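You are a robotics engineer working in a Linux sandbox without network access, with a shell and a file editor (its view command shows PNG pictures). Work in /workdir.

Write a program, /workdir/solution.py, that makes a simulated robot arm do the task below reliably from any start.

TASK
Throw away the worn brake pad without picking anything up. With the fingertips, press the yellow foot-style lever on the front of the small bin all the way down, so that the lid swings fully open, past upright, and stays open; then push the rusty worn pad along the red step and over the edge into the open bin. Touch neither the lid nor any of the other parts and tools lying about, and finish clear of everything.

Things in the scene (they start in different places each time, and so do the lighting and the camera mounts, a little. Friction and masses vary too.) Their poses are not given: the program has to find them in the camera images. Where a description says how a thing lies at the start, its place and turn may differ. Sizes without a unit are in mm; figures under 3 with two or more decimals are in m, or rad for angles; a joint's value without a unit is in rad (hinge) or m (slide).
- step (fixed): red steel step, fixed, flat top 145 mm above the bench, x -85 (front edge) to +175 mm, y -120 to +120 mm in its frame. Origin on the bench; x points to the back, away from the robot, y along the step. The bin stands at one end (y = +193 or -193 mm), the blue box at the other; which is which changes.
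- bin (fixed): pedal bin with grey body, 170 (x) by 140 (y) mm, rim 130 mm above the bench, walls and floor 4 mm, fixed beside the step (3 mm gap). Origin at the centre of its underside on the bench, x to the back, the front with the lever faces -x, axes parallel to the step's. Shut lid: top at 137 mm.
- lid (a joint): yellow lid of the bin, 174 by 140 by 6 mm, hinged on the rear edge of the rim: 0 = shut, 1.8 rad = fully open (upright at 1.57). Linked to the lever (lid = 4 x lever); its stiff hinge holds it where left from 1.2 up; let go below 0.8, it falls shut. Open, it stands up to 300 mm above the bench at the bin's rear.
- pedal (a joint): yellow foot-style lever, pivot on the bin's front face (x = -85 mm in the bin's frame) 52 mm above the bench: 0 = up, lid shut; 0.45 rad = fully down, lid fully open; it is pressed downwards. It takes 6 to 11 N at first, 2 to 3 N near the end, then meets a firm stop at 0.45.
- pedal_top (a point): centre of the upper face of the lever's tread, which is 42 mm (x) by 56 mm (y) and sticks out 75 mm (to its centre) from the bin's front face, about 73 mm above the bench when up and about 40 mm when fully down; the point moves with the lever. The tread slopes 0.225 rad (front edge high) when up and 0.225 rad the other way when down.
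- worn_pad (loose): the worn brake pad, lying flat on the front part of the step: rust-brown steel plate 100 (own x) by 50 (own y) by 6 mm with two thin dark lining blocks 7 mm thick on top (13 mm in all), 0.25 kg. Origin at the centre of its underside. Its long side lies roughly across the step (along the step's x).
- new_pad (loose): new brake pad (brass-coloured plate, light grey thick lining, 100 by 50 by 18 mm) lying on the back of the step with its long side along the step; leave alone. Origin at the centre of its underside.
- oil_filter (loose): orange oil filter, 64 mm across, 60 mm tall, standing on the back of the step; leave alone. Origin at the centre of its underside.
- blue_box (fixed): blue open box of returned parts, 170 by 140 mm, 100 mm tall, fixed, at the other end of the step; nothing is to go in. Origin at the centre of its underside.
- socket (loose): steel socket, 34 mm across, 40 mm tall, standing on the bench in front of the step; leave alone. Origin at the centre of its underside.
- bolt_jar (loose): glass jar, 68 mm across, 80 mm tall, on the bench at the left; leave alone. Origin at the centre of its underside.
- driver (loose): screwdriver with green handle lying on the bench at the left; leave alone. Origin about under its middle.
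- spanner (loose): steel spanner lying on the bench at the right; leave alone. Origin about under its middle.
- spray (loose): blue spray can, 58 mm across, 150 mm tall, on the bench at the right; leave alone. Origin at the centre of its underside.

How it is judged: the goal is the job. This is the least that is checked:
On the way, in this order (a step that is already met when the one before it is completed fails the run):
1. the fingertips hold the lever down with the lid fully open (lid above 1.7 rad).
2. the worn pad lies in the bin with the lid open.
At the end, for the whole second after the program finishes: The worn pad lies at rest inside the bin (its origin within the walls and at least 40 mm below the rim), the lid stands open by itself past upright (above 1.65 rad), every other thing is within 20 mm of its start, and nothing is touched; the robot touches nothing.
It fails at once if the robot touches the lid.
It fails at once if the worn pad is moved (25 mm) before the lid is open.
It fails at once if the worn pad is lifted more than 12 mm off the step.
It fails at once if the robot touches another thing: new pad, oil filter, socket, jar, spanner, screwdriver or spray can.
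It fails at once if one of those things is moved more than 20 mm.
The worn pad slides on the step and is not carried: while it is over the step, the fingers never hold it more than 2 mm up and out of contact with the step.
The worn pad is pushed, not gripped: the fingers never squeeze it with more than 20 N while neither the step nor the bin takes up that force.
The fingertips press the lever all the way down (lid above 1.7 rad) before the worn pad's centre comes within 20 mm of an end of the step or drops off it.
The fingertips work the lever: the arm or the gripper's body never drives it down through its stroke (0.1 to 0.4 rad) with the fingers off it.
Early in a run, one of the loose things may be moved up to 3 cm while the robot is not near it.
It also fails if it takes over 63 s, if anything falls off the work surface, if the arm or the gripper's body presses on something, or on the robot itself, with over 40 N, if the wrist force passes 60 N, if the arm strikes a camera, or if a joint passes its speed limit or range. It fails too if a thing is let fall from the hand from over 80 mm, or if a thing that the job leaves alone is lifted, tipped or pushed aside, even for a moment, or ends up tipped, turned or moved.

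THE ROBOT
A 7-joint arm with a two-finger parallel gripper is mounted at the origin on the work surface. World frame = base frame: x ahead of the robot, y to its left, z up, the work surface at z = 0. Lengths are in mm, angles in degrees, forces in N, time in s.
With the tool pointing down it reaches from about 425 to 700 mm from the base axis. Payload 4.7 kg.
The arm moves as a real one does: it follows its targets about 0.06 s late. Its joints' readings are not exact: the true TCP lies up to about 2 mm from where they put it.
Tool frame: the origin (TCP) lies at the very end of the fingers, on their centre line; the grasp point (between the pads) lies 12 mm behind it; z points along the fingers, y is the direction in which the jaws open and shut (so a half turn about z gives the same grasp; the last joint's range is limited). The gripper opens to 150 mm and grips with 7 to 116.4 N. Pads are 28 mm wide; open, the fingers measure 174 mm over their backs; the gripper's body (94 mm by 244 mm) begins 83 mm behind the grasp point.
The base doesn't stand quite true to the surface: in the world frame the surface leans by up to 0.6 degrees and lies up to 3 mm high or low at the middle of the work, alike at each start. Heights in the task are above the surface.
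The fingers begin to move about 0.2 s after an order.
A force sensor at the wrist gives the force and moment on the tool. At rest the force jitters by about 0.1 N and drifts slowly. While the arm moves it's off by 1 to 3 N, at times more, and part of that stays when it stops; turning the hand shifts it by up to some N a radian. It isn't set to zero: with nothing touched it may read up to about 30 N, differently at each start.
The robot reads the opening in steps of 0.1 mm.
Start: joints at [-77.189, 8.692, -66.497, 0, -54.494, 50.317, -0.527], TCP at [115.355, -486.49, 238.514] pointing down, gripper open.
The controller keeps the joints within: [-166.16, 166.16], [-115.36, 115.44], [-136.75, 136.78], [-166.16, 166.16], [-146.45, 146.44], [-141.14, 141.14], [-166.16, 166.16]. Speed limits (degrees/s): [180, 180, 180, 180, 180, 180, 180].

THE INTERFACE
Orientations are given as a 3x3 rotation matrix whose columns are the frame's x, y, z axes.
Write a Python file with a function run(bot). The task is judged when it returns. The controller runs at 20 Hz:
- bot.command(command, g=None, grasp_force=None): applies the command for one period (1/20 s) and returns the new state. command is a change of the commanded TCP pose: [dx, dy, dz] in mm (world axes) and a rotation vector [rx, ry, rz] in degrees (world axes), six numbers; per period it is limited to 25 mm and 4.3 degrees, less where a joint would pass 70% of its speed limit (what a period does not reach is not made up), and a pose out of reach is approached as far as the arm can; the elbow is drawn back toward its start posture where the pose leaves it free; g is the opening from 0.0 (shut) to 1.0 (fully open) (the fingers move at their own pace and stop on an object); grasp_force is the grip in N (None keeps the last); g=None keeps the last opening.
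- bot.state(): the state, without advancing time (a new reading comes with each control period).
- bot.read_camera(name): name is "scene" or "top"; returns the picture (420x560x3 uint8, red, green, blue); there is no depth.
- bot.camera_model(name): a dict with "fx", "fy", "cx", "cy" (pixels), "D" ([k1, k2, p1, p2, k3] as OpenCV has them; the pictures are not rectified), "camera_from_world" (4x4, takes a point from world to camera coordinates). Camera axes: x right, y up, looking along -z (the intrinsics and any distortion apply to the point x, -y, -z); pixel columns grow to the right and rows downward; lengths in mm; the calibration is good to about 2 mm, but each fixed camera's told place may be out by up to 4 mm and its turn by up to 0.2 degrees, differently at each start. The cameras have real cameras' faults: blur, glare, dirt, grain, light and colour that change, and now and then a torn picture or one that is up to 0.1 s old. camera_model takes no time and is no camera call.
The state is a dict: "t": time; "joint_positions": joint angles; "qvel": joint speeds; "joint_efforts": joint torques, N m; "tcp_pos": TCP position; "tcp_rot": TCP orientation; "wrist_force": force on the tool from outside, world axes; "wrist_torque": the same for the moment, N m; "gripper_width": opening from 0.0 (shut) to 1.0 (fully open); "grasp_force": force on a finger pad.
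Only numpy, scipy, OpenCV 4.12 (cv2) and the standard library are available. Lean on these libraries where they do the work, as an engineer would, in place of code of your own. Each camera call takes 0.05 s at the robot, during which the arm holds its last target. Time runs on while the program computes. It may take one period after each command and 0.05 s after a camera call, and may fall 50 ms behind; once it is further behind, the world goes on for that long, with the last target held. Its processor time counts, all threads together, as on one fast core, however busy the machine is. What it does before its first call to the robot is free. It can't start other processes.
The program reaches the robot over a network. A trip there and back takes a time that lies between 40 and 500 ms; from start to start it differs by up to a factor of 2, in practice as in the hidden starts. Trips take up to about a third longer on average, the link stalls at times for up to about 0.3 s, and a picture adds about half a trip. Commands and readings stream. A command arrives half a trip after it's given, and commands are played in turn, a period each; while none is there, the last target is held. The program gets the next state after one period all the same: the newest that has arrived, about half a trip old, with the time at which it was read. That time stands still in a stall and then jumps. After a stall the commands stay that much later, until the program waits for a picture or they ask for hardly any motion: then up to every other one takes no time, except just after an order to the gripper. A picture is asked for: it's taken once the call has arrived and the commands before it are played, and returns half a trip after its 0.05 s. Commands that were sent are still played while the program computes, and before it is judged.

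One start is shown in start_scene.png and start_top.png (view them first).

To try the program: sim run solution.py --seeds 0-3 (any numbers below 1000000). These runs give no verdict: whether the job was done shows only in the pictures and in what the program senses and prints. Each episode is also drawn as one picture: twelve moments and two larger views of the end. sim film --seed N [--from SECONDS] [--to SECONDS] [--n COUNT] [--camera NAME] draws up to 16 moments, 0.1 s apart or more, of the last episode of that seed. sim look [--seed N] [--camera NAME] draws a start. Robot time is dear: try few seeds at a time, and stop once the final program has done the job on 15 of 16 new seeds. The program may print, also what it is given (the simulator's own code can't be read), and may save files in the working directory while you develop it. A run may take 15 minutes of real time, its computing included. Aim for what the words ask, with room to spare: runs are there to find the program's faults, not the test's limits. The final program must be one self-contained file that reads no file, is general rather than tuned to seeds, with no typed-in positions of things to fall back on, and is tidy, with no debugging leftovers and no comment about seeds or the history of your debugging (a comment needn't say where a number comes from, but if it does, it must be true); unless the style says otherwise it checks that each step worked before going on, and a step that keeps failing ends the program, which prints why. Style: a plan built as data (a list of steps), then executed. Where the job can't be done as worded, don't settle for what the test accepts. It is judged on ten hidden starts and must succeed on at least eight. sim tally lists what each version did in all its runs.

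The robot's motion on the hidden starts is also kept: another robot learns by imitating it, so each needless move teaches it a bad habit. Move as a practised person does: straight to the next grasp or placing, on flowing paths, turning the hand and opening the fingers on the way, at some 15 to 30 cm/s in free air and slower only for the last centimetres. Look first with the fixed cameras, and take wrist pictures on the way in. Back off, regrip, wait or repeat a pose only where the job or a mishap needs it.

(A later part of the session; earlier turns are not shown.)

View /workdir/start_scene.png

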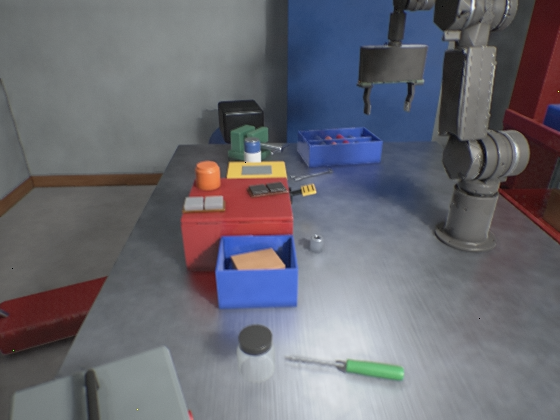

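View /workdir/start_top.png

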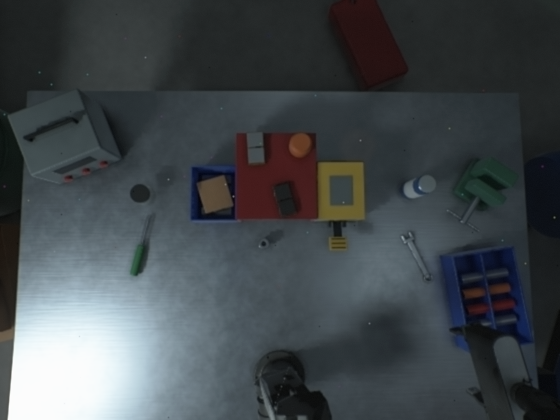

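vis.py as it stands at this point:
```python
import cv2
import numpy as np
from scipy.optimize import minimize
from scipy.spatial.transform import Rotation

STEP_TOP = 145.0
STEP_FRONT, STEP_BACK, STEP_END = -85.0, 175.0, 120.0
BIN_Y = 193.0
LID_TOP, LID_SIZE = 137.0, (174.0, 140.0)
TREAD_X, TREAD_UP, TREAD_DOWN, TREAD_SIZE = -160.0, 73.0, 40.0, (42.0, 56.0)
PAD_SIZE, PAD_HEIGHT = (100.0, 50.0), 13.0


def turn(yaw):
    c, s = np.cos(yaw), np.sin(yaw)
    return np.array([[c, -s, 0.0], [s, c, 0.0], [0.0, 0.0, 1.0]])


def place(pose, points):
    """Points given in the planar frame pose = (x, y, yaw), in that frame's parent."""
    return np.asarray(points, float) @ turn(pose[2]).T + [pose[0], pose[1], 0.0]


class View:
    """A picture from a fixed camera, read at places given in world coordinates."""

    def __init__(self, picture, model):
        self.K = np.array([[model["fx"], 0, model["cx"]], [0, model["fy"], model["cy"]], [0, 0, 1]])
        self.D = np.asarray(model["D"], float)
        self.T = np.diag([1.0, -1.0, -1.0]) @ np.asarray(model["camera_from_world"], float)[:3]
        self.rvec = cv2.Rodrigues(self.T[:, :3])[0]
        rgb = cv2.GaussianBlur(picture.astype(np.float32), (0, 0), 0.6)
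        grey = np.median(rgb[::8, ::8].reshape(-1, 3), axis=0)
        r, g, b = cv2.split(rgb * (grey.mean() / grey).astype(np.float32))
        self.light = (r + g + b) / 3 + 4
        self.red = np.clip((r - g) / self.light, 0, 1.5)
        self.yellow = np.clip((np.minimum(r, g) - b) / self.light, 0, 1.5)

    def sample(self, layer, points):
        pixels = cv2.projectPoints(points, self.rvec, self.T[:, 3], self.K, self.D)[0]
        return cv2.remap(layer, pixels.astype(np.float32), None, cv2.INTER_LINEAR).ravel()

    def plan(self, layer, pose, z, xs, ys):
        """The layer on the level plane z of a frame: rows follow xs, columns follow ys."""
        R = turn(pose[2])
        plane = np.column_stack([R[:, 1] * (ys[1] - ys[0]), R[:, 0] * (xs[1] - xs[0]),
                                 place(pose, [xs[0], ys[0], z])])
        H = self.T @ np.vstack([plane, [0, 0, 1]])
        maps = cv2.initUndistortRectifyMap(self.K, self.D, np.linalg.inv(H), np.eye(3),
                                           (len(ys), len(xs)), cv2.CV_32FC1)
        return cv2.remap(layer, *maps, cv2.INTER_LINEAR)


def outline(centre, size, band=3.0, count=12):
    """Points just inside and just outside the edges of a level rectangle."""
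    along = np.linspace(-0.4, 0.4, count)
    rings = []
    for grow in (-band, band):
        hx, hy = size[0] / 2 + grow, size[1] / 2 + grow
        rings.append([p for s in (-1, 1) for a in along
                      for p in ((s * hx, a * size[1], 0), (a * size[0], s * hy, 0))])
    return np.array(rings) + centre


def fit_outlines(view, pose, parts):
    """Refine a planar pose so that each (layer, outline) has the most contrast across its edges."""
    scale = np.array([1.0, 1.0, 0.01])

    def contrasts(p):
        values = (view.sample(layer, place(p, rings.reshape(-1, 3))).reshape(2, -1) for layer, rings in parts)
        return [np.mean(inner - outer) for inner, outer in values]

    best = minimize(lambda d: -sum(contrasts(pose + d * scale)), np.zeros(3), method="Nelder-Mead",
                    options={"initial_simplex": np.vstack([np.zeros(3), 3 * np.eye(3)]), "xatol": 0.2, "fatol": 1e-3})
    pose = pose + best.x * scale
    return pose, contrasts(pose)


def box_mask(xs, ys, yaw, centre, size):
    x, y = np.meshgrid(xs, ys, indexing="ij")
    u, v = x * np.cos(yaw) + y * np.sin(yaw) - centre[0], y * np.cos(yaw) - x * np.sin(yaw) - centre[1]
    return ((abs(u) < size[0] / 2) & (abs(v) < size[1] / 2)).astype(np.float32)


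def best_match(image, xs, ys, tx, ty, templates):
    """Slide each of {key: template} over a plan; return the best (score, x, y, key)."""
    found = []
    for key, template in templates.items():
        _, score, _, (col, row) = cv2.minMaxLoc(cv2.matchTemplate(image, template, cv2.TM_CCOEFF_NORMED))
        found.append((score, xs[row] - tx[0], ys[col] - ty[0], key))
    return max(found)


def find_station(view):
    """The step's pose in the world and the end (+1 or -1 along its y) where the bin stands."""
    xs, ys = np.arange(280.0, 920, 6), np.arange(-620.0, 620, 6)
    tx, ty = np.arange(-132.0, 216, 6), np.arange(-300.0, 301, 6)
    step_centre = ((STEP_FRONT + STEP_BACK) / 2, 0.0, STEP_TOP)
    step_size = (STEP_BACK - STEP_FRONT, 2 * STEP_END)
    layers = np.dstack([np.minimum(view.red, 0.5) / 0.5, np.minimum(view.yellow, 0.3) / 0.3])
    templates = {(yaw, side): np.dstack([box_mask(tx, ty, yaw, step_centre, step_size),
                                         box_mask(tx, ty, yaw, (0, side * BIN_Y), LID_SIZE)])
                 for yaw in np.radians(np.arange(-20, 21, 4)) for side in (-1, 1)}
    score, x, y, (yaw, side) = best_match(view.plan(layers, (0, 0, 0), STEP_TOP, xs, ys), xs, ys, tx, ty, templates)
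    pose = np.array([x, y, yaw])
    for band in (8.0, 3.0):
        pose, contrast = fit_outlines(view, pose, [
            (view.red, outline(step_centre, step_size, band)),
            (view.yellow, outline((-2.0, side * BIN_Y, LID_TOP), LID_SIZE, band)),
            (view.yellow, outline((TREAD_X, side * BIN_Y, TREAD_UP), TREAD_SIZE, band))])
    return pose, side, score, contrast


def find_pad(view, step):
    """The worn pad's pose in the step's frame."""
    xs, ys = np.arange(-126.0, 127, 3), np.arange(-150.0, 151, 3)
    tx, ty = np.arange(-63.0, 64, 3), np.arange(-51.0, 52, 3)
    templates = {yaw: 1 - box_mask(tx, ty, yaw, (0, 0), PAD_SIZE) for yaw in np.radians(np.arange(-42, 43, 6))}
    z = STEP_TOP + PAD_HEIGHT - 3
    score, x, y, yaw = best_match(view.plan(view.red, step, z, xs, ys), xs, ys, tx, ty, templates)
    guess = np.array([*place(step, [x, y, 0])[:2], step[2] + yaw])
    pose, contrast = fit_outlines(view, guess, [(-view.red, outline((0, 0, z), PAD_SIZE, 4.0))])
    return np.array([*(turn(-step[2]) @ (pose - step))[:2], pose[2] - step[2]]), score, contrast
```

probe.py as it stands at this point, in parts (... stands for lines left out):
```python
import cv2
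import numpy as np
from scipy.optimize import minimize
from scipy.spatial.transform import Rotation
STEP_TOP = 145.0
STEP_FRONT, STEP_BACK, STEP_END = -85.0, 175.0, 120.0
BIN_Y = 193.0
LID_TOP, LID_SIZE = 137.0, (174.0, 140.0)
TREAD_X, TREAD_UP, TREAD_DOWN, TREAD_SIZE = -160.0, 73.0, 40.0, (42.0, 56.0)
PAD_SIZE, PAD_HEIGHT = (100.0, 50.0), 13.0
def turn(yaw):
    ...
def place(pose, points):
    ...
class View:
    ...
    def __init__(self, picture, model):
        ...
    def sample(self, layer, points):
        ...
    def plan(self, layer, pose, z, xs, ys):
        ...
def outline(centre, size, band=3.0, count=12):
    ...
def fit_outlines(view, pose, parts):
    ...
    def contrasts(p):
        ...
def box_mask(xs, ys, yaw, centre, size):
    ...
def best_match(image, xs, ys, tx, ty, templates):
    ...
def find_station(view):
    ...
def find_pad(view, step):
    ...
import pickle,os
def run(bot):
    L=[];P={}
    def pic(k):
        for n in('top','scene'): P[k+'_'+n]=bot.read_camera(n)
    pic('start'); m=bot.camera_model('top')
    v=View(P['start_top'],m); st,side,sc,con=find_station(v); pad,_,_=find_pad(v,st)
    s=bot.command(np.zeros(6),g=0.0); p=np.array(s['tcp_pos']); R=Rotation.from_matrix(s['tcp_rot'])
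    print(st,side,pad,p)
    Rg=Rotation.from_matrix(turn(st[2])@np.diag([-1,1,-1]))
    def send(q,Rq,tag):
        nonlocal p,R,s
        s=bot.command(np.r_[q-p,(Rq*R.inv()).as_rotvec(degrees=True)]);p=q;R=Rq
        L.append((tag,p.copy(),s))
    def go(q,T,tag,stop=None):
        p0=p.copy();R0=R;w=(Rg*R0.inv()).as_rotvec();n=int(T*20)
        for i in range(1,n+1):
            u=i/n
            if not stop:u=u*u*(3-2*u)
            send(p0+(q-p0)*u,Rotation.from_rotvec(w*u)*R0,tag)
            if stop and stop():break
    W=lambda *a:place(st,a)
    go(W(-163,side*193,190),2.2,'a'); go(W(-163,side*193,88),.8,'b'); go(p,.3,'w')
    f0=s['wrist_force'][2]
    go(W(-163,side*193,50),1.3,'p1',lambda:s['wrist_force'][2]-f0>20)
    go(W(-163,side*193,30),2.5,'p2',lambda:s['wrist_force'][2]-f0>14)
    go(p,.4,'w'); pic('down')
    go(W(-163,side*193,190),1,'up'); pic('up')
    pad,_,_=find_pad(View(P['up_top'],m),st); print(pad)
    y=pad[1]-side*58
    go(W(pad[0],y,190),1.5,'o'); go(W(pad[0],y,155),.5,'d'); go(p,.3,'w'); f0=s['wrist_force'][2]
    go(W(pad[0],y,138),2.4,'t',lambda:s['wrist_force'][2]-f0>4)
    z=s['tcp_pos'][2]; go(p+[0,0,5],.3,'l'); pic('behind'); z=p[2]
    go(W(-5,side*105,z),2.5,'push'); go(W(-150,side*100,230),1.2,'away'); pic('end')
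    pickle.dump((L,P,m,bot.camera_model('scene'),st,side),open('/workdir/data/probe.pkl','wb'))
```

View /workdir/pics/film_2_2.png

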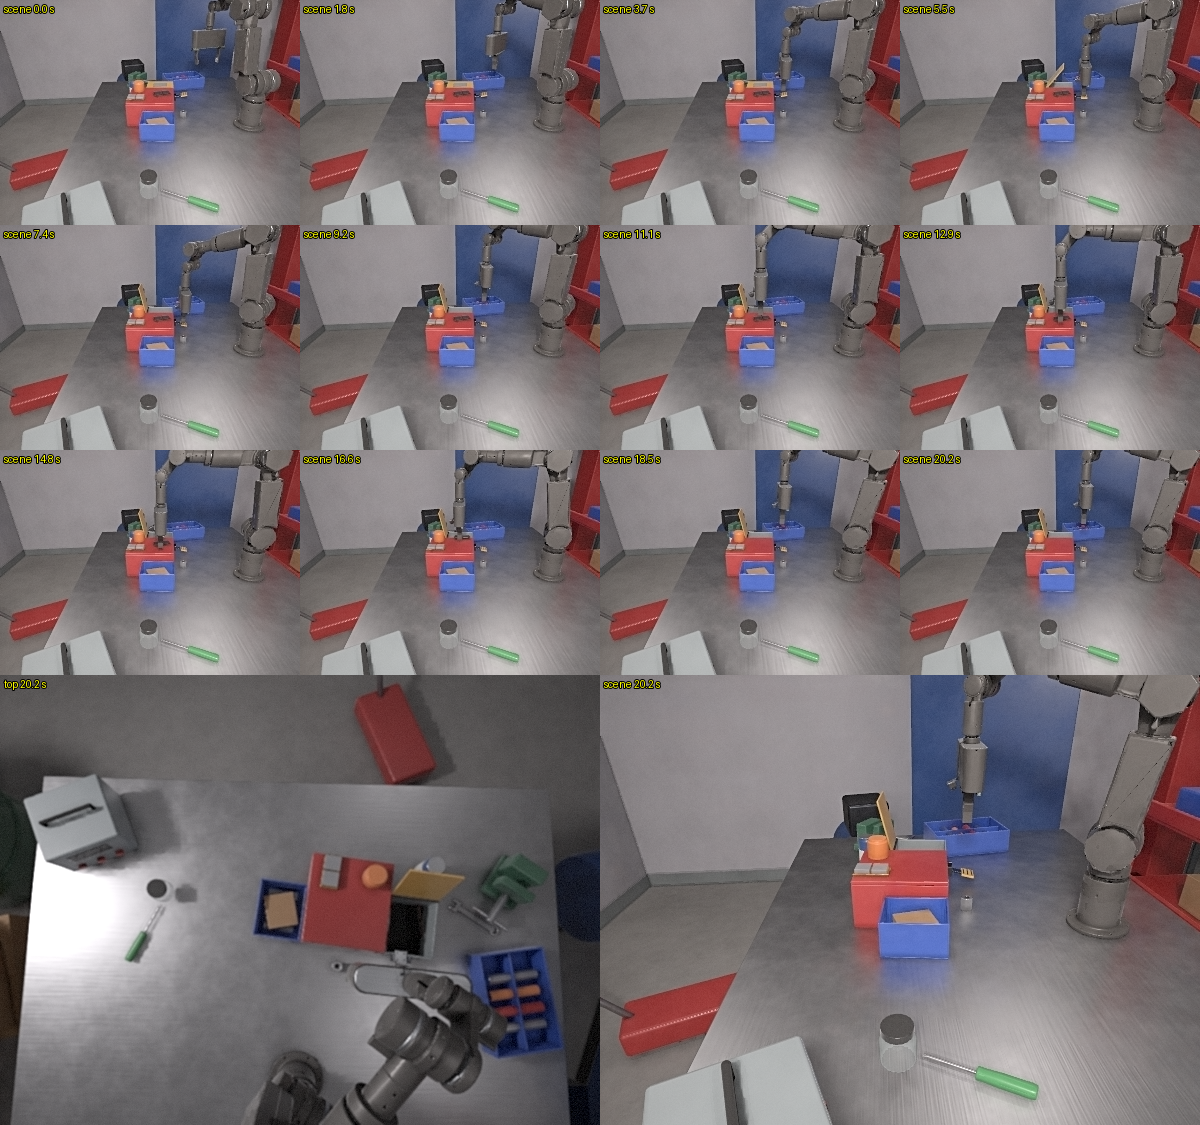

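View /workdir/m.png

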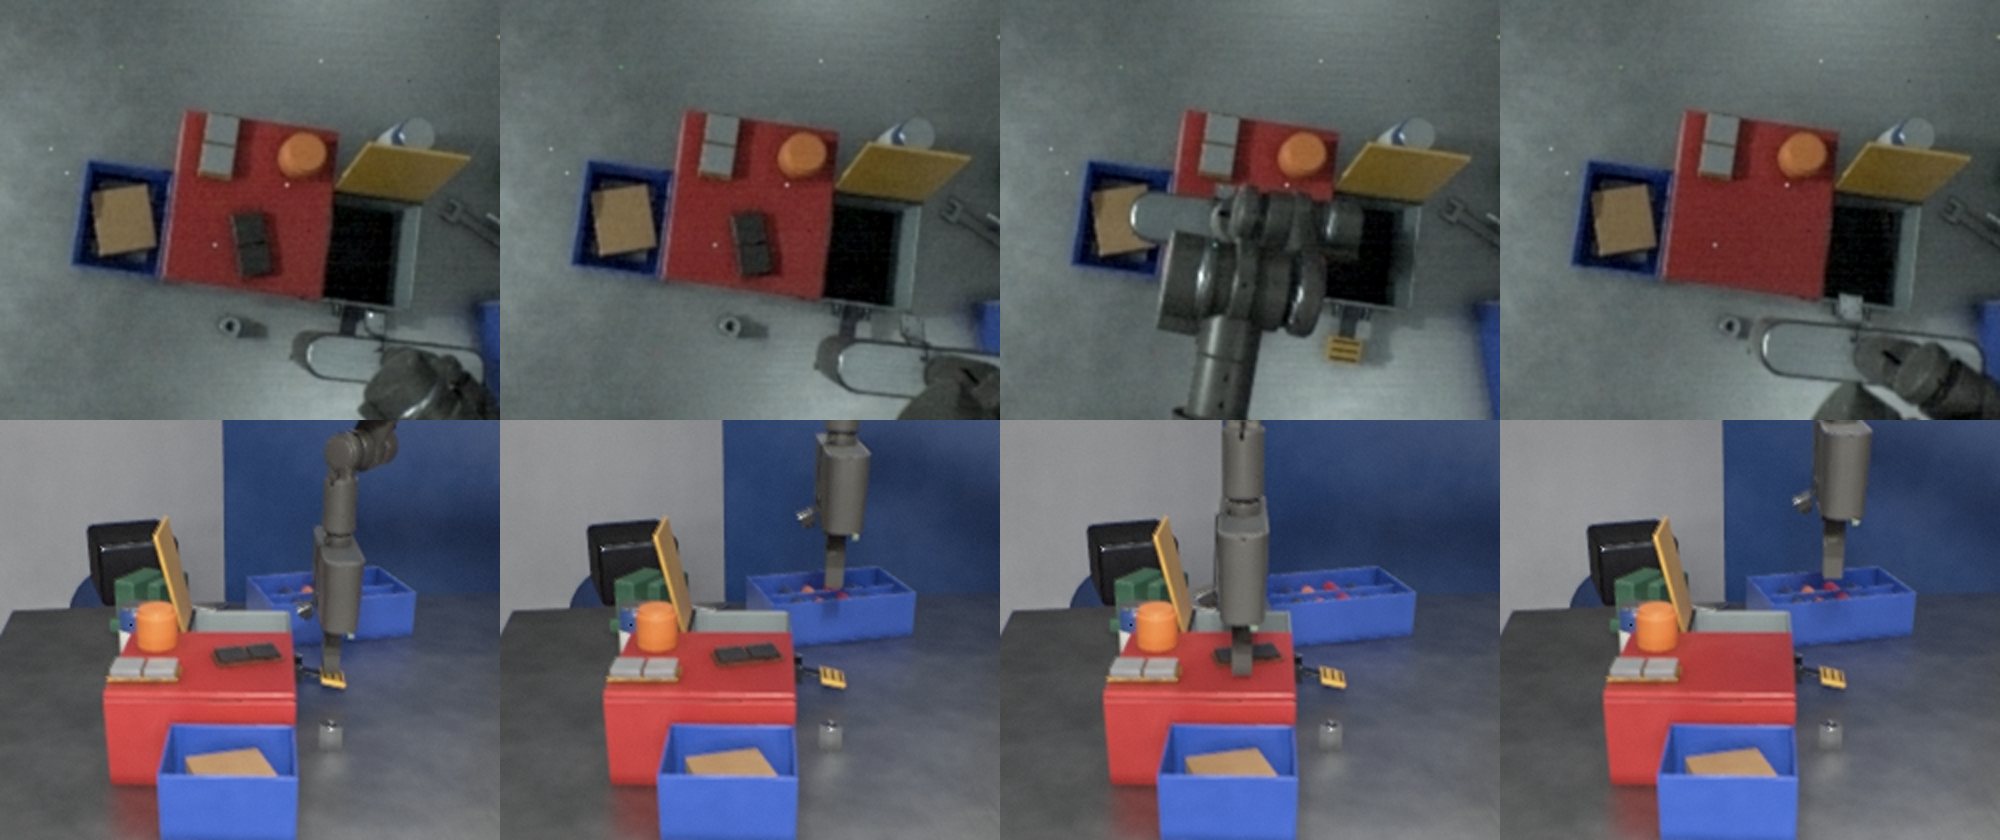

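```bash
cd /workdir; sim film --seed 2 --from 16.3 --to 17.9 --n 16; sim film --seed 2 --from 4.5 --to 5.3 --n 4;  sim film --seed 2 --from 16.3 --to 17.9 --n 4 --camera wrist; python3 -c "
import pickle,numpy as np
from vis import *
np.set_printoptions(precision=2,suppress=True,linewidth=200)
L,P,m,ms,st,side=pickle.load(open('data/probe.pkl','rb'))
for i,(t,p,s) in enumerate(L):
  if t in('push','away'): print(t,round(s['t'],2),turn(-st[2])@(s['tcp_pos']-[*st[:2],0]),s['wrist_force'],s['wrist_torque'],round(s['grasp_force'],1))
print(s['tcp_rot'])
"
```

```text
picture: /workdir/pics/part_0_2.png
picture: /workdir/pics/part_1_2.png
push 14.81 [-15.76  53.74 149.25] [-0.15 -1.57 -7.07] [-0.18  0.04  0.01] 0.0
push 14.86 [-15.66  53.75 149.55] [-0.23 -1.47 -6.96] [-0.17  0.03  0.  ] 0.0
push 14.91 [-15.61  53.75 149.76] [-0.3  -1.64 -6.91] [-0.18  0.02  0.01] 0.0
push 14.97 [-15.5   53.67 150.01] [-0.44 -1.57 -6.82] [-0.17  0.04 -0.01] 0.0
push 15.01 [-15.41  53.36 150.21] [-0.36 -1.45 -6.79] [-0.16  0.02  0.01] 0.0
push 15.06 [-15.33  52.71 150.41] [-0.42 -1.35 -6.74] [-0.16  0.01  0.02] 0.0
push 15.11 [-15.2   51.43 150.73] [-0.93 -0.57 -6.73] [-0.12  0.03  0.01] 0.0
push 15.15 [-15.14  49.71 151.  ] [-0.37 -1.34 -6.62] [-0.22  0.04  0.02] 0.0
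push 15.21 [-15.04  47.21 151.43] [-0.02 -0.81 -7.21] [-0.17  0.03  0.01] 0.0
push 15.26 [-14.9   44.99 151.89] [-0.76 -1.07 -7.06] [-0.16  0.03 -0.01] 0.0
push 15.31 [-14.84  42.36 152.3 ] [-0.69 -1.12 -6.1 ] [-0.16  0.07  0.01] 0.0
push 15.36 [-14.64  39.27 152.47] [-0.21 -0.72 -6.  ] [-0.17  0.01  0.02] 0.0
push 15.41 [-14.8   36.16 152.22] [-0.32 -1.4  -5.65] [ 0.21 -0.08  0.  ] 1.3
push 15.46 [-14.61  33.31 152.05] [ 0.27  0.83 -5.65] [ 0.26 -0.13  0.01] 0.7
push 15.51 [-14.58  29.69 151.9 ] [-0.14  0.52 -5.63] [ 0.15 -0.14  0.04] 0.7
push 15.55 [-14.65  26.48 151.71] [ 0.17  0.04 -5.81] [ 0.15 -0.12  0.04] 0.7
push 15.6 [-14.67  22.58 151.43] [-0.43  0.06 -5.28] [ 0.25 -0.1   0.05] 1.0
push 15.67 [-13.92  16.97 151.42] [ 0.89  0.92 -5.03] [ 0.27 -0.1   0.02] 1.1
push 15.71 [-13.58  13.37 151.45] [ 0.44  0.94 -4.  ] [ 0.36 -0.07  0.  ] 1.5
push 15.76 [-13.21   8.93 151.51] [ 0.2   2.18 -3.28] [ 0.44 -0.02  0.01] 2.4
push 15.81 [-12.94   4.37 151.49] [-0.    2.08 -3.03] [ 0.44 -0.04 -0.05] 2.5
push 15.86 [-12.72  -0.36 151.53] [ 0.16  1.6  -2.79] [ 0.48 -0.   -0.03] 3.1
push 15.91 [-12.52  -5.05 151.56] [ 0.32  2.39 -3.06] [ 0.53  0.   -0.02] 3.3
push 15.96 [-12.26  -9.59 151.51] [ 0.87  1.6  -2.44] [ 0.54  0.03 -0.03] 3.5
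push 16.02 [-11.91 -15.04 151.53] [ 0.17  1.13 -2.48] [ 0.55  0.03 -0.03] 3.6
push 16.06 [-11.66 -19.05 151.56] [ 0.02  1.93 -2.74] [ 0.52  0.01 -0.01] 3.6
push 16.11 [-11.39 -23.97 151.55] [-0.94  1.74 -2.91] [ 0.54  0.02 -0.02] 3.7
push 16.16 [-11.17 -28.79 151.55] [-0.6   1.6  -3.22] [ 0.54  0.01 -0.02] 3.7
push 16.22 [-10.81 -34.5  151.56] [-0.1   1.42 -2.49] [ 0.54  0.03 -0.03] 3.8
push 16.26 [-10.57 -38.61 151.59] [-0.16  1.68 -2.88] [ 0.55  0.02 -0.03] 3.8
push 16.32 [-10.26 -44.18 151.62] [-0.08  1.89 -2.05] [ 0.58  0.03 -0.04] 3.9
push 16.36 [-10.07 -48.17 151.59] [ 0.42  1.64 -1.92] [ 0.55  0.02 -0.05] 3.9
push 16.41 [ -9.79 -52.9  151.64] [ 0.35  1.51 -2.29] [ 0.57  0.03 -0.05] 4.0
push 16.46 [ -9.57 -57.49 151.62] [-0.18  1.52 -2.57] [ 0.6   0.02 -0.03] 4.0
push 16.51 [ -9.28 -61.99 151.61] [ 0.2   1.26 -1.86] [ 0.59  0.03 -0.04] 4.0
push 16.56 [ -9.02 -66.45 151.69] [-0.06  1.18 -1.98] [ 0.6   0.04 -0.04] 4.1
push 16.61 [ -8.8  -70.7  151.62] [-0.23  2.1  -2.12] [ 0.58  0.01 -0.04] 4.1
push 16.66 [ -8.55 -74.85 151.69] [ 0.19  1.79 -2.38] [ 0.61  0.02 -0.04] 4.2
push 16.72 [ -8.3  -79.47 151.67] [-0.47  1.39 -1.88] [ 0.59  0.01 -0.03] 4.2
push 16.76 [ -8.1  -82.58 151.66] [-0.81  1.27 -1.53] [ 0.61  0.02 -0.03] 4.3
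push 16.79 [ -7.95 -85.04 151.68] [-0.35  1.51 -1.9 ] [ 0.6   0.02 -0.04] 4.3
push 16.79 [ -7.95 -85.04 151.68] [-0.35  1.51 -1.9 ] [ 0.6   0.02 -0.04] 4.3
push 16.79 [ -7.95 -85.04 151.68] [-0.35  1.51 -1.9 ] [ 0.6   0.02 -0.04] 4.3
push 16.96 [ -7.37 -95.12 151.73] [ 0.44  1.08 -1.28] [ 0.53 -0.04 -0.05] 4.3
push 17.01 [ -7.43 -95.73 151.72] [-0.12  1.29 -2.38] [ 0.46  0.04 -0.03] 3.7
push 17.06 [ -7.44 -95.95 151.73] [ 0.8   5.72 -0.58] [ 1.11 -0.06 -0.05] 5.0
push 17.11 [ -7.28 -98.42 151.81] [-0.24  3.16 -0.49] [ 0.75  0.09 -0.04] 4.6
push 17.16 [  -6.94 -101.05  152.04] [-1.27  2.27  1.27] [ 0.73  0.12 -0.03] 4.7
push 17.19 [  -6.77 -102.45  152.3 ] [-1.05  2.54  2.09] [ 0.78  0.16 -0.03] 5.1
push 17.19 [  -6.77 -102.45  152.3 ] [-1.05  2.54  2.09] [ 0.78  0.16 -0.03] 5.1
away 17.31 [  -6.13 -107.59  153.59] [-2.84 -1.63  6.06] [-0.45  0.79 -0.03] 6.1
away 17.35 [  -5.92 -110.58  153.6 ] [-0.92 -1.88 -0.41] [-0.73  0.23 -0.  ] 2.3
away 17.41 [  -5.54 -113.48  151.51] [ 3.39  4.29 -7.79] [ 0.41 -0.33  0.03] 0.0
away 17.46 [  -6.7  -116.08  151.04] [ 1.13  0.7  -8.24] [ 0.1  -0.09 -0.  ] 0.0
away 17.51 [  -7.65 -118.14  151.72] [-1.32 -4.25 -6.39] [-0.46  0.19  0.02] 0.0
away 17.56 [  -6.84 -115.41  151.81] [ 4.01  4.14 -7.85] [ 0.45 -0.36 -0.  ] 0.0
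away 17.61 [  -7.01 -114.38  153.55] [ 4.61  0.81 -8.91] [ 0.14 -0.4   0.03] 0.0
away 17.67 [ -10.78 -112.51  157.92] [-0.33 -3.59 -6.73] [-0.37  0.01  0.  ] 0.0
away 17.71 [ -15.47 -110.41  160.76] [ 0.22 -3.8  -7.45] [-0.3   0.01  0.02] 0.0
away 17.77 [ -23.2  -107.4   164.89] [-0.62 -1.79 -8.66] [-0.12  0.02  0.01] 0.0
away 17.81 [ -28.74 -105.62  168.5 ] [ 0.47 -0.95 -7.14] [-0.14  0.03  0.01] 0.0
away 17.86 [ -35.99 -104.93  173.36] [-0.01 -0.38 -6.18] [-0.13 -0.03  0.03] 0.0
away 17.91 [ -44.28 -105.46  178.48] [-0.08 -2.32 -6.4 ] [-0.16  0.   -0.01] 0.0
away 17.96 [ -53.1  -105.69  183.71] [-0.43 -2.16 -7.2 ] [-0.21  0.05  0.01] 0.0
away 18.01 [ -62.02 -105.58  189.15] [-0.65 -2.63 -6.36] [-0.2   0.04 -0.  ] 0.0
away 18.06 [ -71.01 -105.35  194.74] [ 0.31 -2.   -6.32] [-0.16  0.03  0.01] 0.0
away 18.11 [ -80.19 -105.19  200.36] [ 0.19 -1.02 -6.85] [-0.18  0.05  0.02] 0.0
away 18.17 [ -90.97 -104.81  206.76] [ 0.74 -2.25 -6.67] [-0.18  0.04  0.  ] 0.0
away 18.21 [ -98.91 -104.4   211.23] [ 0.7  -2.36 -7.07] [-0.17  0.04  0.  ] 0.0
away 18.26 [-108.46 -103.7   216.39] [ 0.6  -1.49 -5.99] [-0.2   0.04  0.  ] 0.0
away 18.3 [-116.04 -103.07  220.39] [-1.35 -0.67 -6.28] [-0.12  0.15  0.  ] 0.0
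away 18.36 [-124.42 -103.12  225.74] [ 0.03 -2.08 -6.33] [-0.2   0.04  0.02] 0.0
away 18.41 [-131.06 -102.99  229.87] [-0.76 -1.45 -6.62] [-0.18  0.09  0.01] 0.0
away 18.46 [-136.95 -102.99  233.24] [-0.32 -0.88 -5.97] [-0.17  0.09  0.  ] 0.0
[[-1.    0.1   0.02]
 [ 0.1   1.   -0.01]
 [-0.02 -0.01 -1.  ]]
refused: cameras: scene, top
```

View /workdir/pics/part_0_2.png

View /workdir/pics/part_1_2.png

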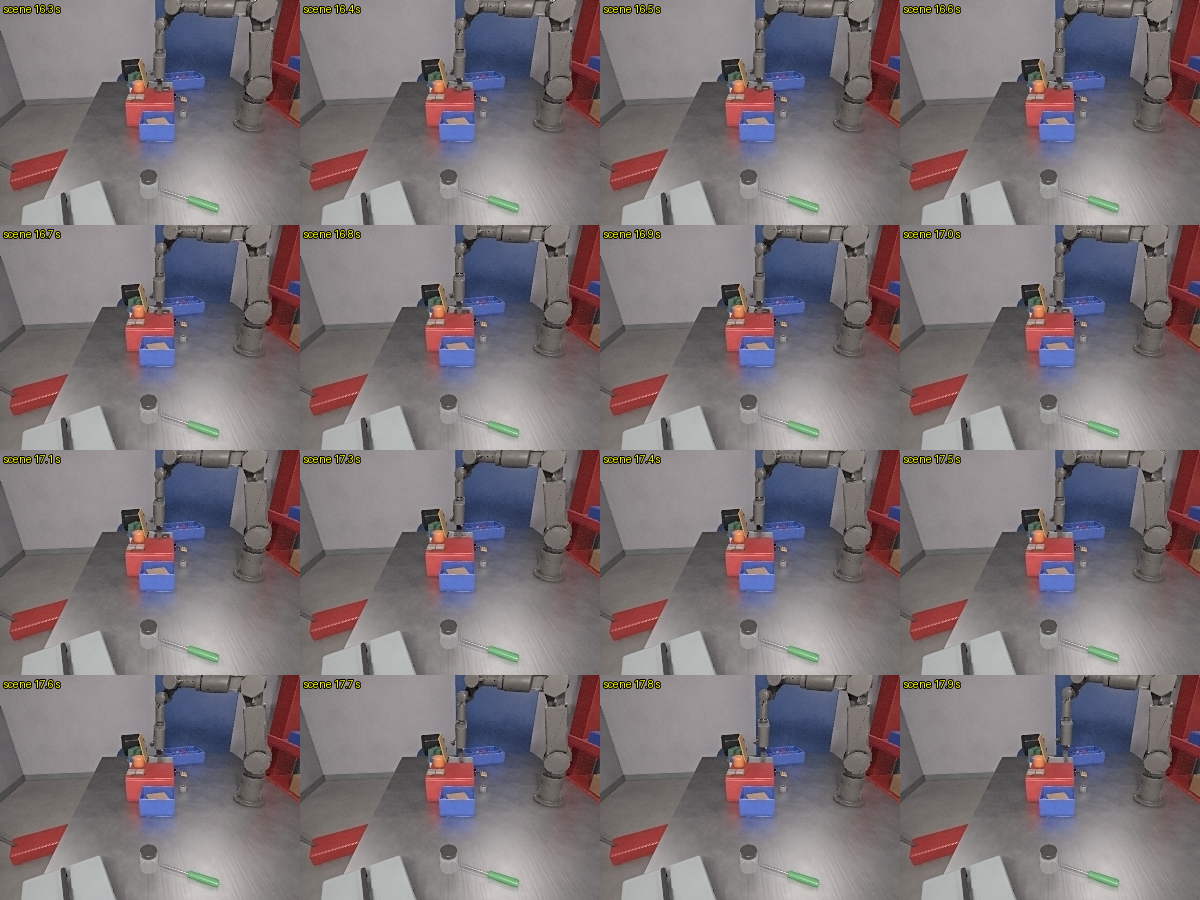

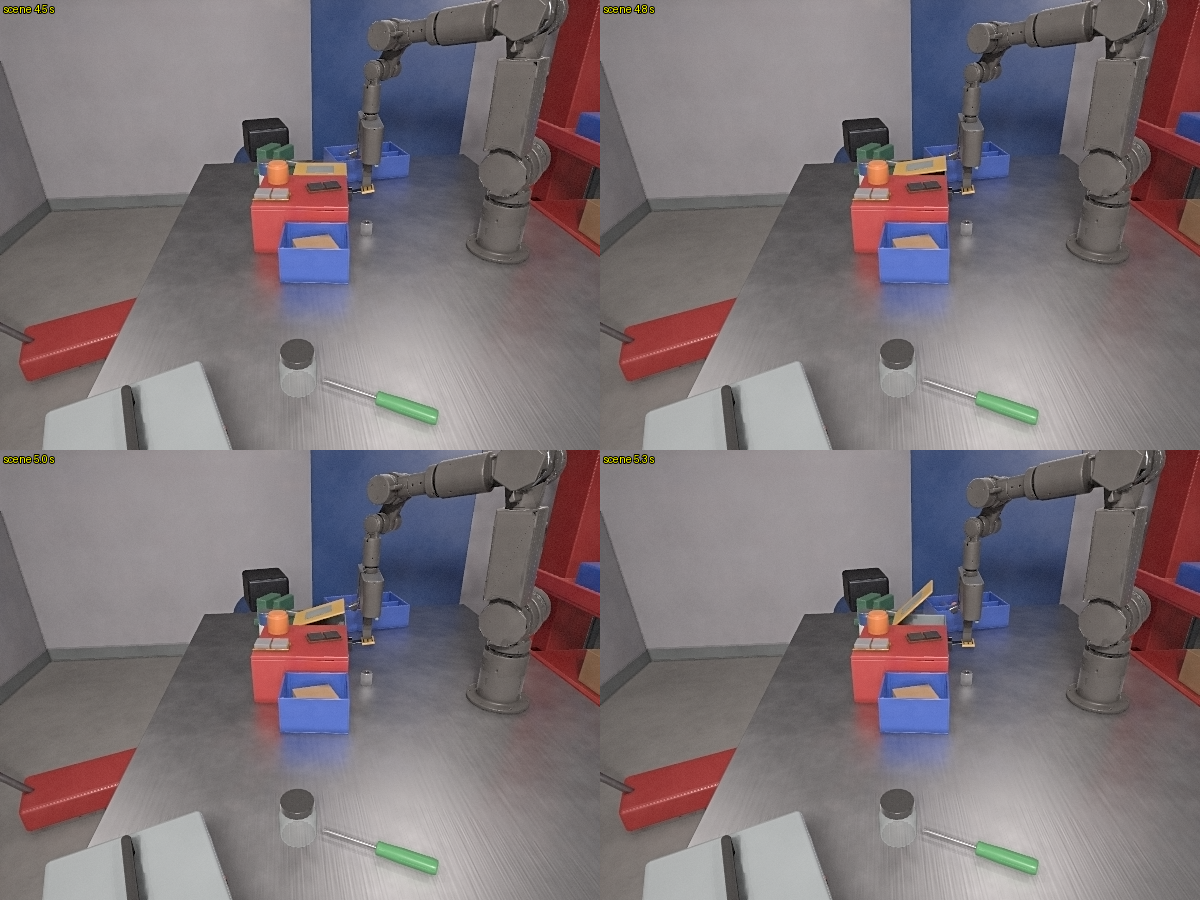

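```bash
cd /workdir; cat > solution.py <<'E'
"""Open the pedal bin with the fingertips, then push the worn brake pad off the step into it.

Lengths are in mm and angles in rad. Routes are laid out in the step's frame: x to the back, y along
the step, z above the bench. PLAN, at the end of the file, lists the steps; run() executes them.
"""
from collections import deque
from dataclasses import dataclass
from typing import Callable

import cv2
import numpy as np
from scipy.optimize import minimize
from scipy.spatial.transform import Rotation

# Sizes of the things.
STEP_TOP, STEP_FRONT, STEP_BACK, STEP_END = 145.0, -85.0, 175.0, 120.0
STEP_CENTRE = ((STEP_FRONT + STEP_BACK) / 2, 0.0, STEP_TOP)
STEP_SIZE = (STEP_BACK - STEP_FRONT, 2 * STEP_END)
BIN_Y, HINGE_X, RIM = 193.0, 85.0, 130.0
LID_TOP, LID_SIZE, LID_OPEN = 137.0, (174.0, 140.0), 1.7
TREAD_X, TREAD_UP, TREAD_DOWN, TREAD_SLOPE, TREAD_SIZE = -160.0, 73.0, 40.0, 0.225, (42.0, 56.0)
PAD_SIZE, PAD_HEIGHT = (100.0, 50.0), 13.0

# The robot.
PERIOD = 0.05
START_TARGET = (115.355, -486.49, 238.514)  # the controller's first target; the arm sags below it
FINGER_HALF = (14.0, 12.0)                  # half size of the shut fingertips
INNER_REACH = 425.0

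# The motion.
FAST, PRESS_SPEED, PUSH_SPEED = 280.0, 50.0, 100.0
ACCELERATION, TURN_RATE = 800.0, 1.2
CRUISE = STEP_TOP + 45.0
PUSH_HEIGHT = 3.0    # fingertips above the step: halfway up the pad's steel plate
MAX_LEAD = 3.5       # how far the target may run ahead of the arm when feeling for a contact
BUMP_FORCE = 30.0


class Setback(Exception):
    """A step did not work; the message says why."""


def turn(yaw):
    c, s = np.cos(yaw), np.sin(yaw)
    return np.array([[c, -s, 0.0], [s, c, 0.0], [0.0, 0.0, 1.0]])


def place(pose, points):
    """Take points from the level frame pose = (x, y, yaw) to that frame's parent."""
    return np.asarray(points, float) @ turn(pose[2]).T + [pose[0], pose[1], 0.0]


def within(pose, point):
    """The inverse of place, for one point."""
    return turn(-pose[2]) @ (np.asarray(point, float) - [pose[0], pose[1], 0.0])


# ---------------------------------------------------------------- seeing

class View:
    """A picture from the top camera, as colour layers that can be read at places in the world."""

    def __init__(self, picture, model):
        self.K = np.array([[model["fx"], 0, model["cx"]], [0, model["fy"], model["cy"]], [0, 0, 1]])
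        self.D = np.asarray(model["D"], float)
        self.T = np.diag([1.0, -1.0, -1.0]) @ np.asarray(model["camera_from_world"], float)[:3]
        self.rvec = cv2.Rodrigues(self.T[:, :3])[0]
        rgb = cv2.GaussianBlur(picture.astype(np.float32), (0, 0), 0.6)
        grey = np.median(rgb[::8, ::8].reshape(-1, 3), axis=0) + 1
        r, g, b = cv2.split(rgb * (grey.mean() / grey).astype(np.float32))
        light = (r + g + b) / 3 + 4
        self.red = np.clip((r - g) / light, 0, 1.5)
        self.yellow = np.clip((np.minimum(r, g) - b) / light, 0, 1.5)

    def sample(self, layer, points):
        """The layer's values at world points."""
        pixels = cv2.projectPoints(points, self.rvec, self.T[:, 3], self.K, self.D)[0]
        return cv2.remap(layer, pixels.astype(np.float32), None, cv2.INTER_LINEAR).ravel()

    def map(self, layer, pose, z, xs, ys):
        """The layer on the plane z of a level frame: rows follow xs, columns follow ys."""
        R = turn(pose[2])
        plane = np.column_stack([R[:, 1] * (ys[1] - ys[0]), R[:, 0] * (xs[1] - xs[0]),
                                 place(pose, [xs[0], ys[0], z])])
        H = self.T @ np.vstack([plane, [0, 0, 1]])
        maps = cv2.initUndistortRectifyMap(self.K, self.D, np.linalg.inv(H), np.eye(3),
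                                           (len(ys), len(xs)), cv2.CV_32FC1)
        return cv2.remap(layer, *maps, cv2.INTER_LINEAR)


def box_mask(xs, ys, yaw, centre, size):
    """A grid that is 1 inside a rectangle, given in a frame turned by yaw."""
    x, y = np.meshgrid(xs, ys, indexing="ij")
    u = x * np.cos(yaw) + y * np.sin(yaw) - centre[0]
    v = y * np.cos(yaw) - x * np.sin(yaw) - centre[1]
    return ((abs(u) < size[0] / 2) & (abs(v) < size[1] / 2)).astype(np.float32)


def best_match(image, xs, ys, tx, ty, templates):
    """Slide each of {key: template on tx, ty} over a map on xs, ys; the best (score, x, y, key)."""
    found = []
    for key, template in templates.items():
        _, score, _, (col, row) = cv2.minMaxLoc(cv2.matchTemplate(image, template, cv2.TM_CCOEFF_NORMED))
        found.append((score, xs[row] - tx[0], ys[col] - ty[0], key))
    return max(found)


def outline(centre, size, band):
    """Two rings of points, just inside and just outside the edges of a level rectangle."""
    rings = [[point for sign in (-1, 1) for along in np.linspace(-0.4, 0.4, 12)
              for point in ((sign * (size[0] / 2 + grow), along * size[1], 0),
                            (along * size[0], sign * (size[1] / 2 + grow), 0))]
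             for grow in (-band, band)]
    return (np.array(rings) + centre).reshape(-1, 3)


def fit_outlines(view, pose, parts):
    """Refine a level pose so that each (layer, outline) has the most contrast across its edges."""
    scale = np.array([1.0, 1.0, 0.01])

    def cost(change):
        rings = (view.sample(layer, place(pose + change * scale, points)).reshape(2, -1) for layer, points in parts)
        return sum(np.mean(outer - inner) for inner, outer in rings)

    options = {"initial_simplex": np.vstack([np.zeros(3), 3 * np.eye(3)]), "xatol": 0.2, "fatol": 1e-3}
    return pose + scale * minimize(cost, np.zeros(3), method="Nelder-Mead", options=options).x


def find_step(view):
    """The step's rough pose in the world, and the end (+1 or -1 along its y) where the bin stands."""
    xs, ys = np.arange(280.0, 920, 8), np.arange(-620.0, 620, 8)
    tx, ty = np.arange(-132.0, 216, 8), np.arange(-300.0, 301, 8)
    layers = np.dstack([np.minimum(view.red / 0.5, 1), np.minimum(view.yellow / 0.3, 1)])
    templates = {(yaw, side): np.dstack([box_mask(tx, ty, yaw, STEP_CENTRE, STEP_SIZE),
                                         box_mask(tx, ty, yaw, (0, side * BIN_Y), LID_SIZE)])
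                 for yaw in np.radians(np.arange(-20, 21, 4)) for side in (-1, 1)}
    score, x, y, (yaw, side) = best_match(view.map(layers, (0, 0, 0), STEP_TOP, xs, ys), xs, ys, tx, ty, templates)
    if score < 0.55:
        raise Setback("the red step and the yellow lid are not to be seen")
    return np.array([x, y, yaw]), side


def refine_step(view, pose, side):
    """The step's pose from the edges of its top, of the shut lid and of the lever's tread."""
    for band in (8.0, 3.0):
        pose = fit_outlines(view, pose, [
            (view.red, outline(STEP_CENTRE, STEP_SIZE, band)),
            (view.yellow, outline((HINGE_X - LID_SIZE[0] / 2, side * BIN_Y, LID_TOP), LID_SIZE, band)),
            (view.yellow, outline((TREAD_X, side * BIN_Y, TREAD_UP), TREAD_SIZE, band))])
    return pose


def find_pad(view, step):
    """The worn pad's pose in the step's frame, or None if the front of the step is bare."""
    z = STEP_TOP + PAD_HEIGHT - 3
    xs, ys = np.arange(-126.0, 112, 3), np.arange(-171.0, 172, 3)
    tx, ty = np.arange(-63.0, 64, 3), np.arange(-51.0, 52, 3)
    red = view.map(view.red, step, z, xs, ys)
    on_step = box_mask(xs, ys, 0, STEP_CENTRE, np.subtract(STEP_SIZE, 10)) > 0
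    paint = np.median(red[on_step])
    dark = np.where(on_step, np.clip(1 - red / paint, 0, 1), 0).astype(np.float32)
    if np.sum(dark[xs < 25] > 0.5) * 3 ** 2 < 0.2 * np.prod(PAD_SIZE):
        return None
    templates = {yaw: box_mask(tx, ty, yaw, (0, 0), PAD_SIZE) for yaw in np.radians(np.arange(-48, 49, 6))}
    score, x, y, yaw = best_match(dark, xs, ys, tx, ty, templates)
    if score < 0.45:
        raise Setback("something lies on the front of the step, but it does not look like the pad")
    guess = np.array([*place(step, [x, y, 0])[:2], step[2] + yaw])
    pose = fit_outlines(view, guess, [(-view.red, outline((0, 0, z), PAD_SIZE, 4.0))])
    return np.array([*within(step, [*pose[:2], 0])[:2], pose[2] - step[2]])


def find_obstacles(view, step, pad):
    """Points (x, y) of the step's top that are covered by things other than the worn pad."""
    xs, ys = np.arange(0.0, 130, 2), np.arange(10 - STEP_END, STEP_END - 9, 2)
    red, yellow = (view.map(layer, step, STEP_TOP, xs, ys) for layer in (view.red, view.yellow))
    paint = np.median(red)
    covered = (red < 0.5 * paint) | (yellow - np.median(yellow) > 0.25 * paint)
    covered &= box_mask(xs - pad[0], ys - pad[1], pad[2], (0, 0), np.add(PAD_SIZE, 16)) == 0
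    rows, cols = np.nonzero(cv2.morphologyEx(covered.astype(np.uint8), cv2.MORPH_OPEN, np.ones((8, 8))))
    return np.column_stack([xs[rows], ys[cols]])


def lid_angle(view, step, side):
    """The raised lid's angle, from where its yellow underside ends; 0 if it is not standing."""
    angles = np.arange(1.3, 2.0, 0.01)
    across = side * BIN_Y + np.linspace(-0.35, 0.35, 12) * LID_SIZE[1]
    angle, y = np.meshgrid(angles, across, indexing="ij")
    edge = np.dstack([HINGE_X - LID_SIZE[0] * np.cos(angle), y, RIM + LID_SIZE[0] * np.sin(angle)]).reshape(-1, 3)
    inner, outer = (view.sample(view.yellow, place(step, edge + [shift, 0, 0])).reshape(angle.shape).mean(axis=1)
                    for shift in (-3.0, 9.0))
    contrast = inner - outer
    return angles[np.argmax(contrast)] if contrast.max() > 0.04 else 0.0


# ---------------------------------------------------------------- moving

@dataclass
class Waypoint:
    position: np.ndarray    # of the TCP, in the world
    yaw: float
    lean: float = 0.0       # of the hand, back towards the robot
    speed: float = FAST     # on the way here
    rounding: float = 0.0   # how far from here the corner may be cut

    @property
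    def pose(self):
        return np.array([*self.position, self.yaw, self.lean])


def trajectory(start, waypoints, first_speed, last_speed):
    """One pose per period along the waypoints, with rounded corners and bounded acceleration."""
    corners = [start] + [point.pose for point in waypoints]
    poses, limits = [start], [first_speed]

    def add(a, b, c, speed_in, speed_out):
        length = np.linalg.norm((b - a)[:3]) + np.linalg.norm((c - b)[:3])
        if length > 0.01:
            u = np.linspace(0, 1, int(length) + 3)[1:, None]
            poses.extend((1 - u) ** 2 * a + 2 * u * (1 - u) * b + u ** 2 * c)
            limits.extend(np.linspace(speed_in, speed_out, len(u)))

    for i, point in enumerate(waypoints, 1):
        corner = corners[i]
        neighbours = (corners[i - 1], corners[min(i + 1, len(waypoints))])
        entry, leave = (corner + (other - corner) * min(0.5, point.rounding / (np.linalg.norm((other - corner)[:3]) + 1e-9))
                        for other in neighbours)
        add(poses[-1], (poses[-1] + entry) / 2, entry, point.speed, point.speed)
        add(entry, corner, leave, point.speed, waypoints[min(i, len(waypoints) - 1)].speed)
    if len(poses) < 2:
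        return []

    poses, speed = np.array(poses), np.array(limits)
    steps = np.diff(poses, axis=0)
    ds = np.linalg.norm(steps[:, :3], axis=1)
    bend = np.linalg.norm(np.diff(steps[:, :3] / ds[:, None], axis=0), axis=1) / ds[1:]
    speed[1:-1] = np.minimum(speed[1:-1], np.sqrt(ACCELERATION / (bend + 1e-9)))
    speed[1:] = np.minimum(speed[1:], TURN_RATE * ds / (np.linalg.norm(steps[:, 3:], axis=1) + 1e-9))
    speed[-1] = last_speed
    for i in range(len(ds)):
        speed[i + 1] = min(speed[i + 1], np.sqrt(speed[i] ** 2 + 2 * ACCELERATION * ds[i]))
    for i in reversed(range(len(ds))):
        speed[i] = min(speed[i], np.sqrt(speed[i + 1] ** 2 + 2 * ACCELERATION * ds[i]))
    times = np.r_[0, np.cumsum(2 * ds / (speed[1:] + speed[:-1]))]
    ticks = np.linspace(0, times[-1], int(np.ceil(times[-1] / PERIOD)) + 1)[1:]
    return np.column_stack([np.interp(ticks, times, column) for column in poses.T])


class Arm:
    """Streams poses (x, y, z, yaw, lean) to the robot with the fingers shut, and feels for contacts."""

    def __init__(self, bot):
        self.bot = bot
        self.state = bot.state()
        jaws = np.asarray(self.state["tcp_rot"])[:, 1]
        self.target = np.array([*START_TARGET, np.arctan2(-jaws[0], jaws[1]), 0.0])
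        self.forces = deque([self.state["wrist_force"]], maxlen=7)
        self.tare()

    @property
    def position(self):
        return np.asarray(self.state["tcp_pos"])

    @property
    def force(self):
        return np.asarray(self.state["wrist_force"]) - self.force_zero

    def tare(self):
        self.force_zero = np.median(self.forces, axis=0)

    def send(self, pose):
        old, new = (Rotation.from_euler("ZY", [p[3], -p[4]]) for p in (self.target, pose))
        change = np.r_[pose[:3] - self.target[:3], (new * old.inv()).as_rotvec(degrees=True)]
        self.state = self.bot.command(change, g=0.0)
        self.target = np.array(pose)
        self.forces.append(self.state["wrist_force"])

    def glide(self, waypoints, last_speed=0.0, guarded=True):
        for pose in trajectory(self.target, waypoints, 0.0, last_speed):
            self.send(pose)
            if guarded and np.linalg.norm(self.force) > BUMP_FORCE:
                raise Setback(f"the hand met an unexpected force of {np.linalg.norm(self.force):.0f} N")

    def feel_down(self, floor, speed, force):
        """Go down until the fingertips carry this force (True) or have come to the floor (False)."""
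        for _ in range(int(5 / PERIOD)):
            height = self.position[2]
            if self.force[2] > force and height - self.target[2] < MAX_LEAD + 1:
                return True
            if self.target[2] <= floor and height < floor + MAX_LEAD / 2:
                return False
            pose = self.target.copy()
            pose[2] = min(pose[2], max(pose[2] - speed * PERIOD, height - MAX_LEAD, floor))
            self.send(pose)
        raise Setback("the arm does not follow its target down")
E
python3 - <<'E'
import sys; sys.path.insert(0,'/workdir')
from solution import *
import pickle,glob
m=pickle.load(open('/workdir/data/cap0.pkl','rb'))['top_m']
import vis
o=[]
for f in sorted(glob.glob('/workdir/looks/top_*.png')):
    im=cv2.imread(f)[...,::-1]; v=View(im,m); st,side=find_step(v); st=refine_step(v,st,side); pad=find_pad(v,st); ob=find_obstacles(v,st,pad)
    v2=vis.View(im,m); s2=vis.find_station(v2)[0]; p2=vis.find_pad(v2,s2)[0]
    o.append([*abs(st-s2),*abs(pad-p2),ob[ob[:,1]>0,0].min(),ob[ob[:,1]<0,0].min(),lid_angle(v,st,side)])
o=np.array(o); np.set_printoptions(precision=2,suppress=True,linewidth=200); print(o.min(0),o.max(0)); print(o[:,6:8].T)
L,P,m,ms,st,side=pickle.load(open('/workdir/data/probe.pkl','rb'))
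for k in('start','down','up','end'):
    v=View(P[k+'_top'],m); print(k,lid_angle(v,st,side),find_pad(v,st))
cv2.imwrite('/workdir/m.png',np.hstack([cv2.resize(cv2.convertScaleAbs(cv2.GaussianBlur(P[k+'_top'][195:275,350:420,::-1],(0,0),1),alpha=6),None,fx=6,fy=6) for k in('down','up','end')]))
E
```

View /workdir/m.png

```text
Traceback (most recent call last):
  File "<stdin>", line 10, in <module>
ValueError: zero-size array to reduction operation minimum which has no identity
```

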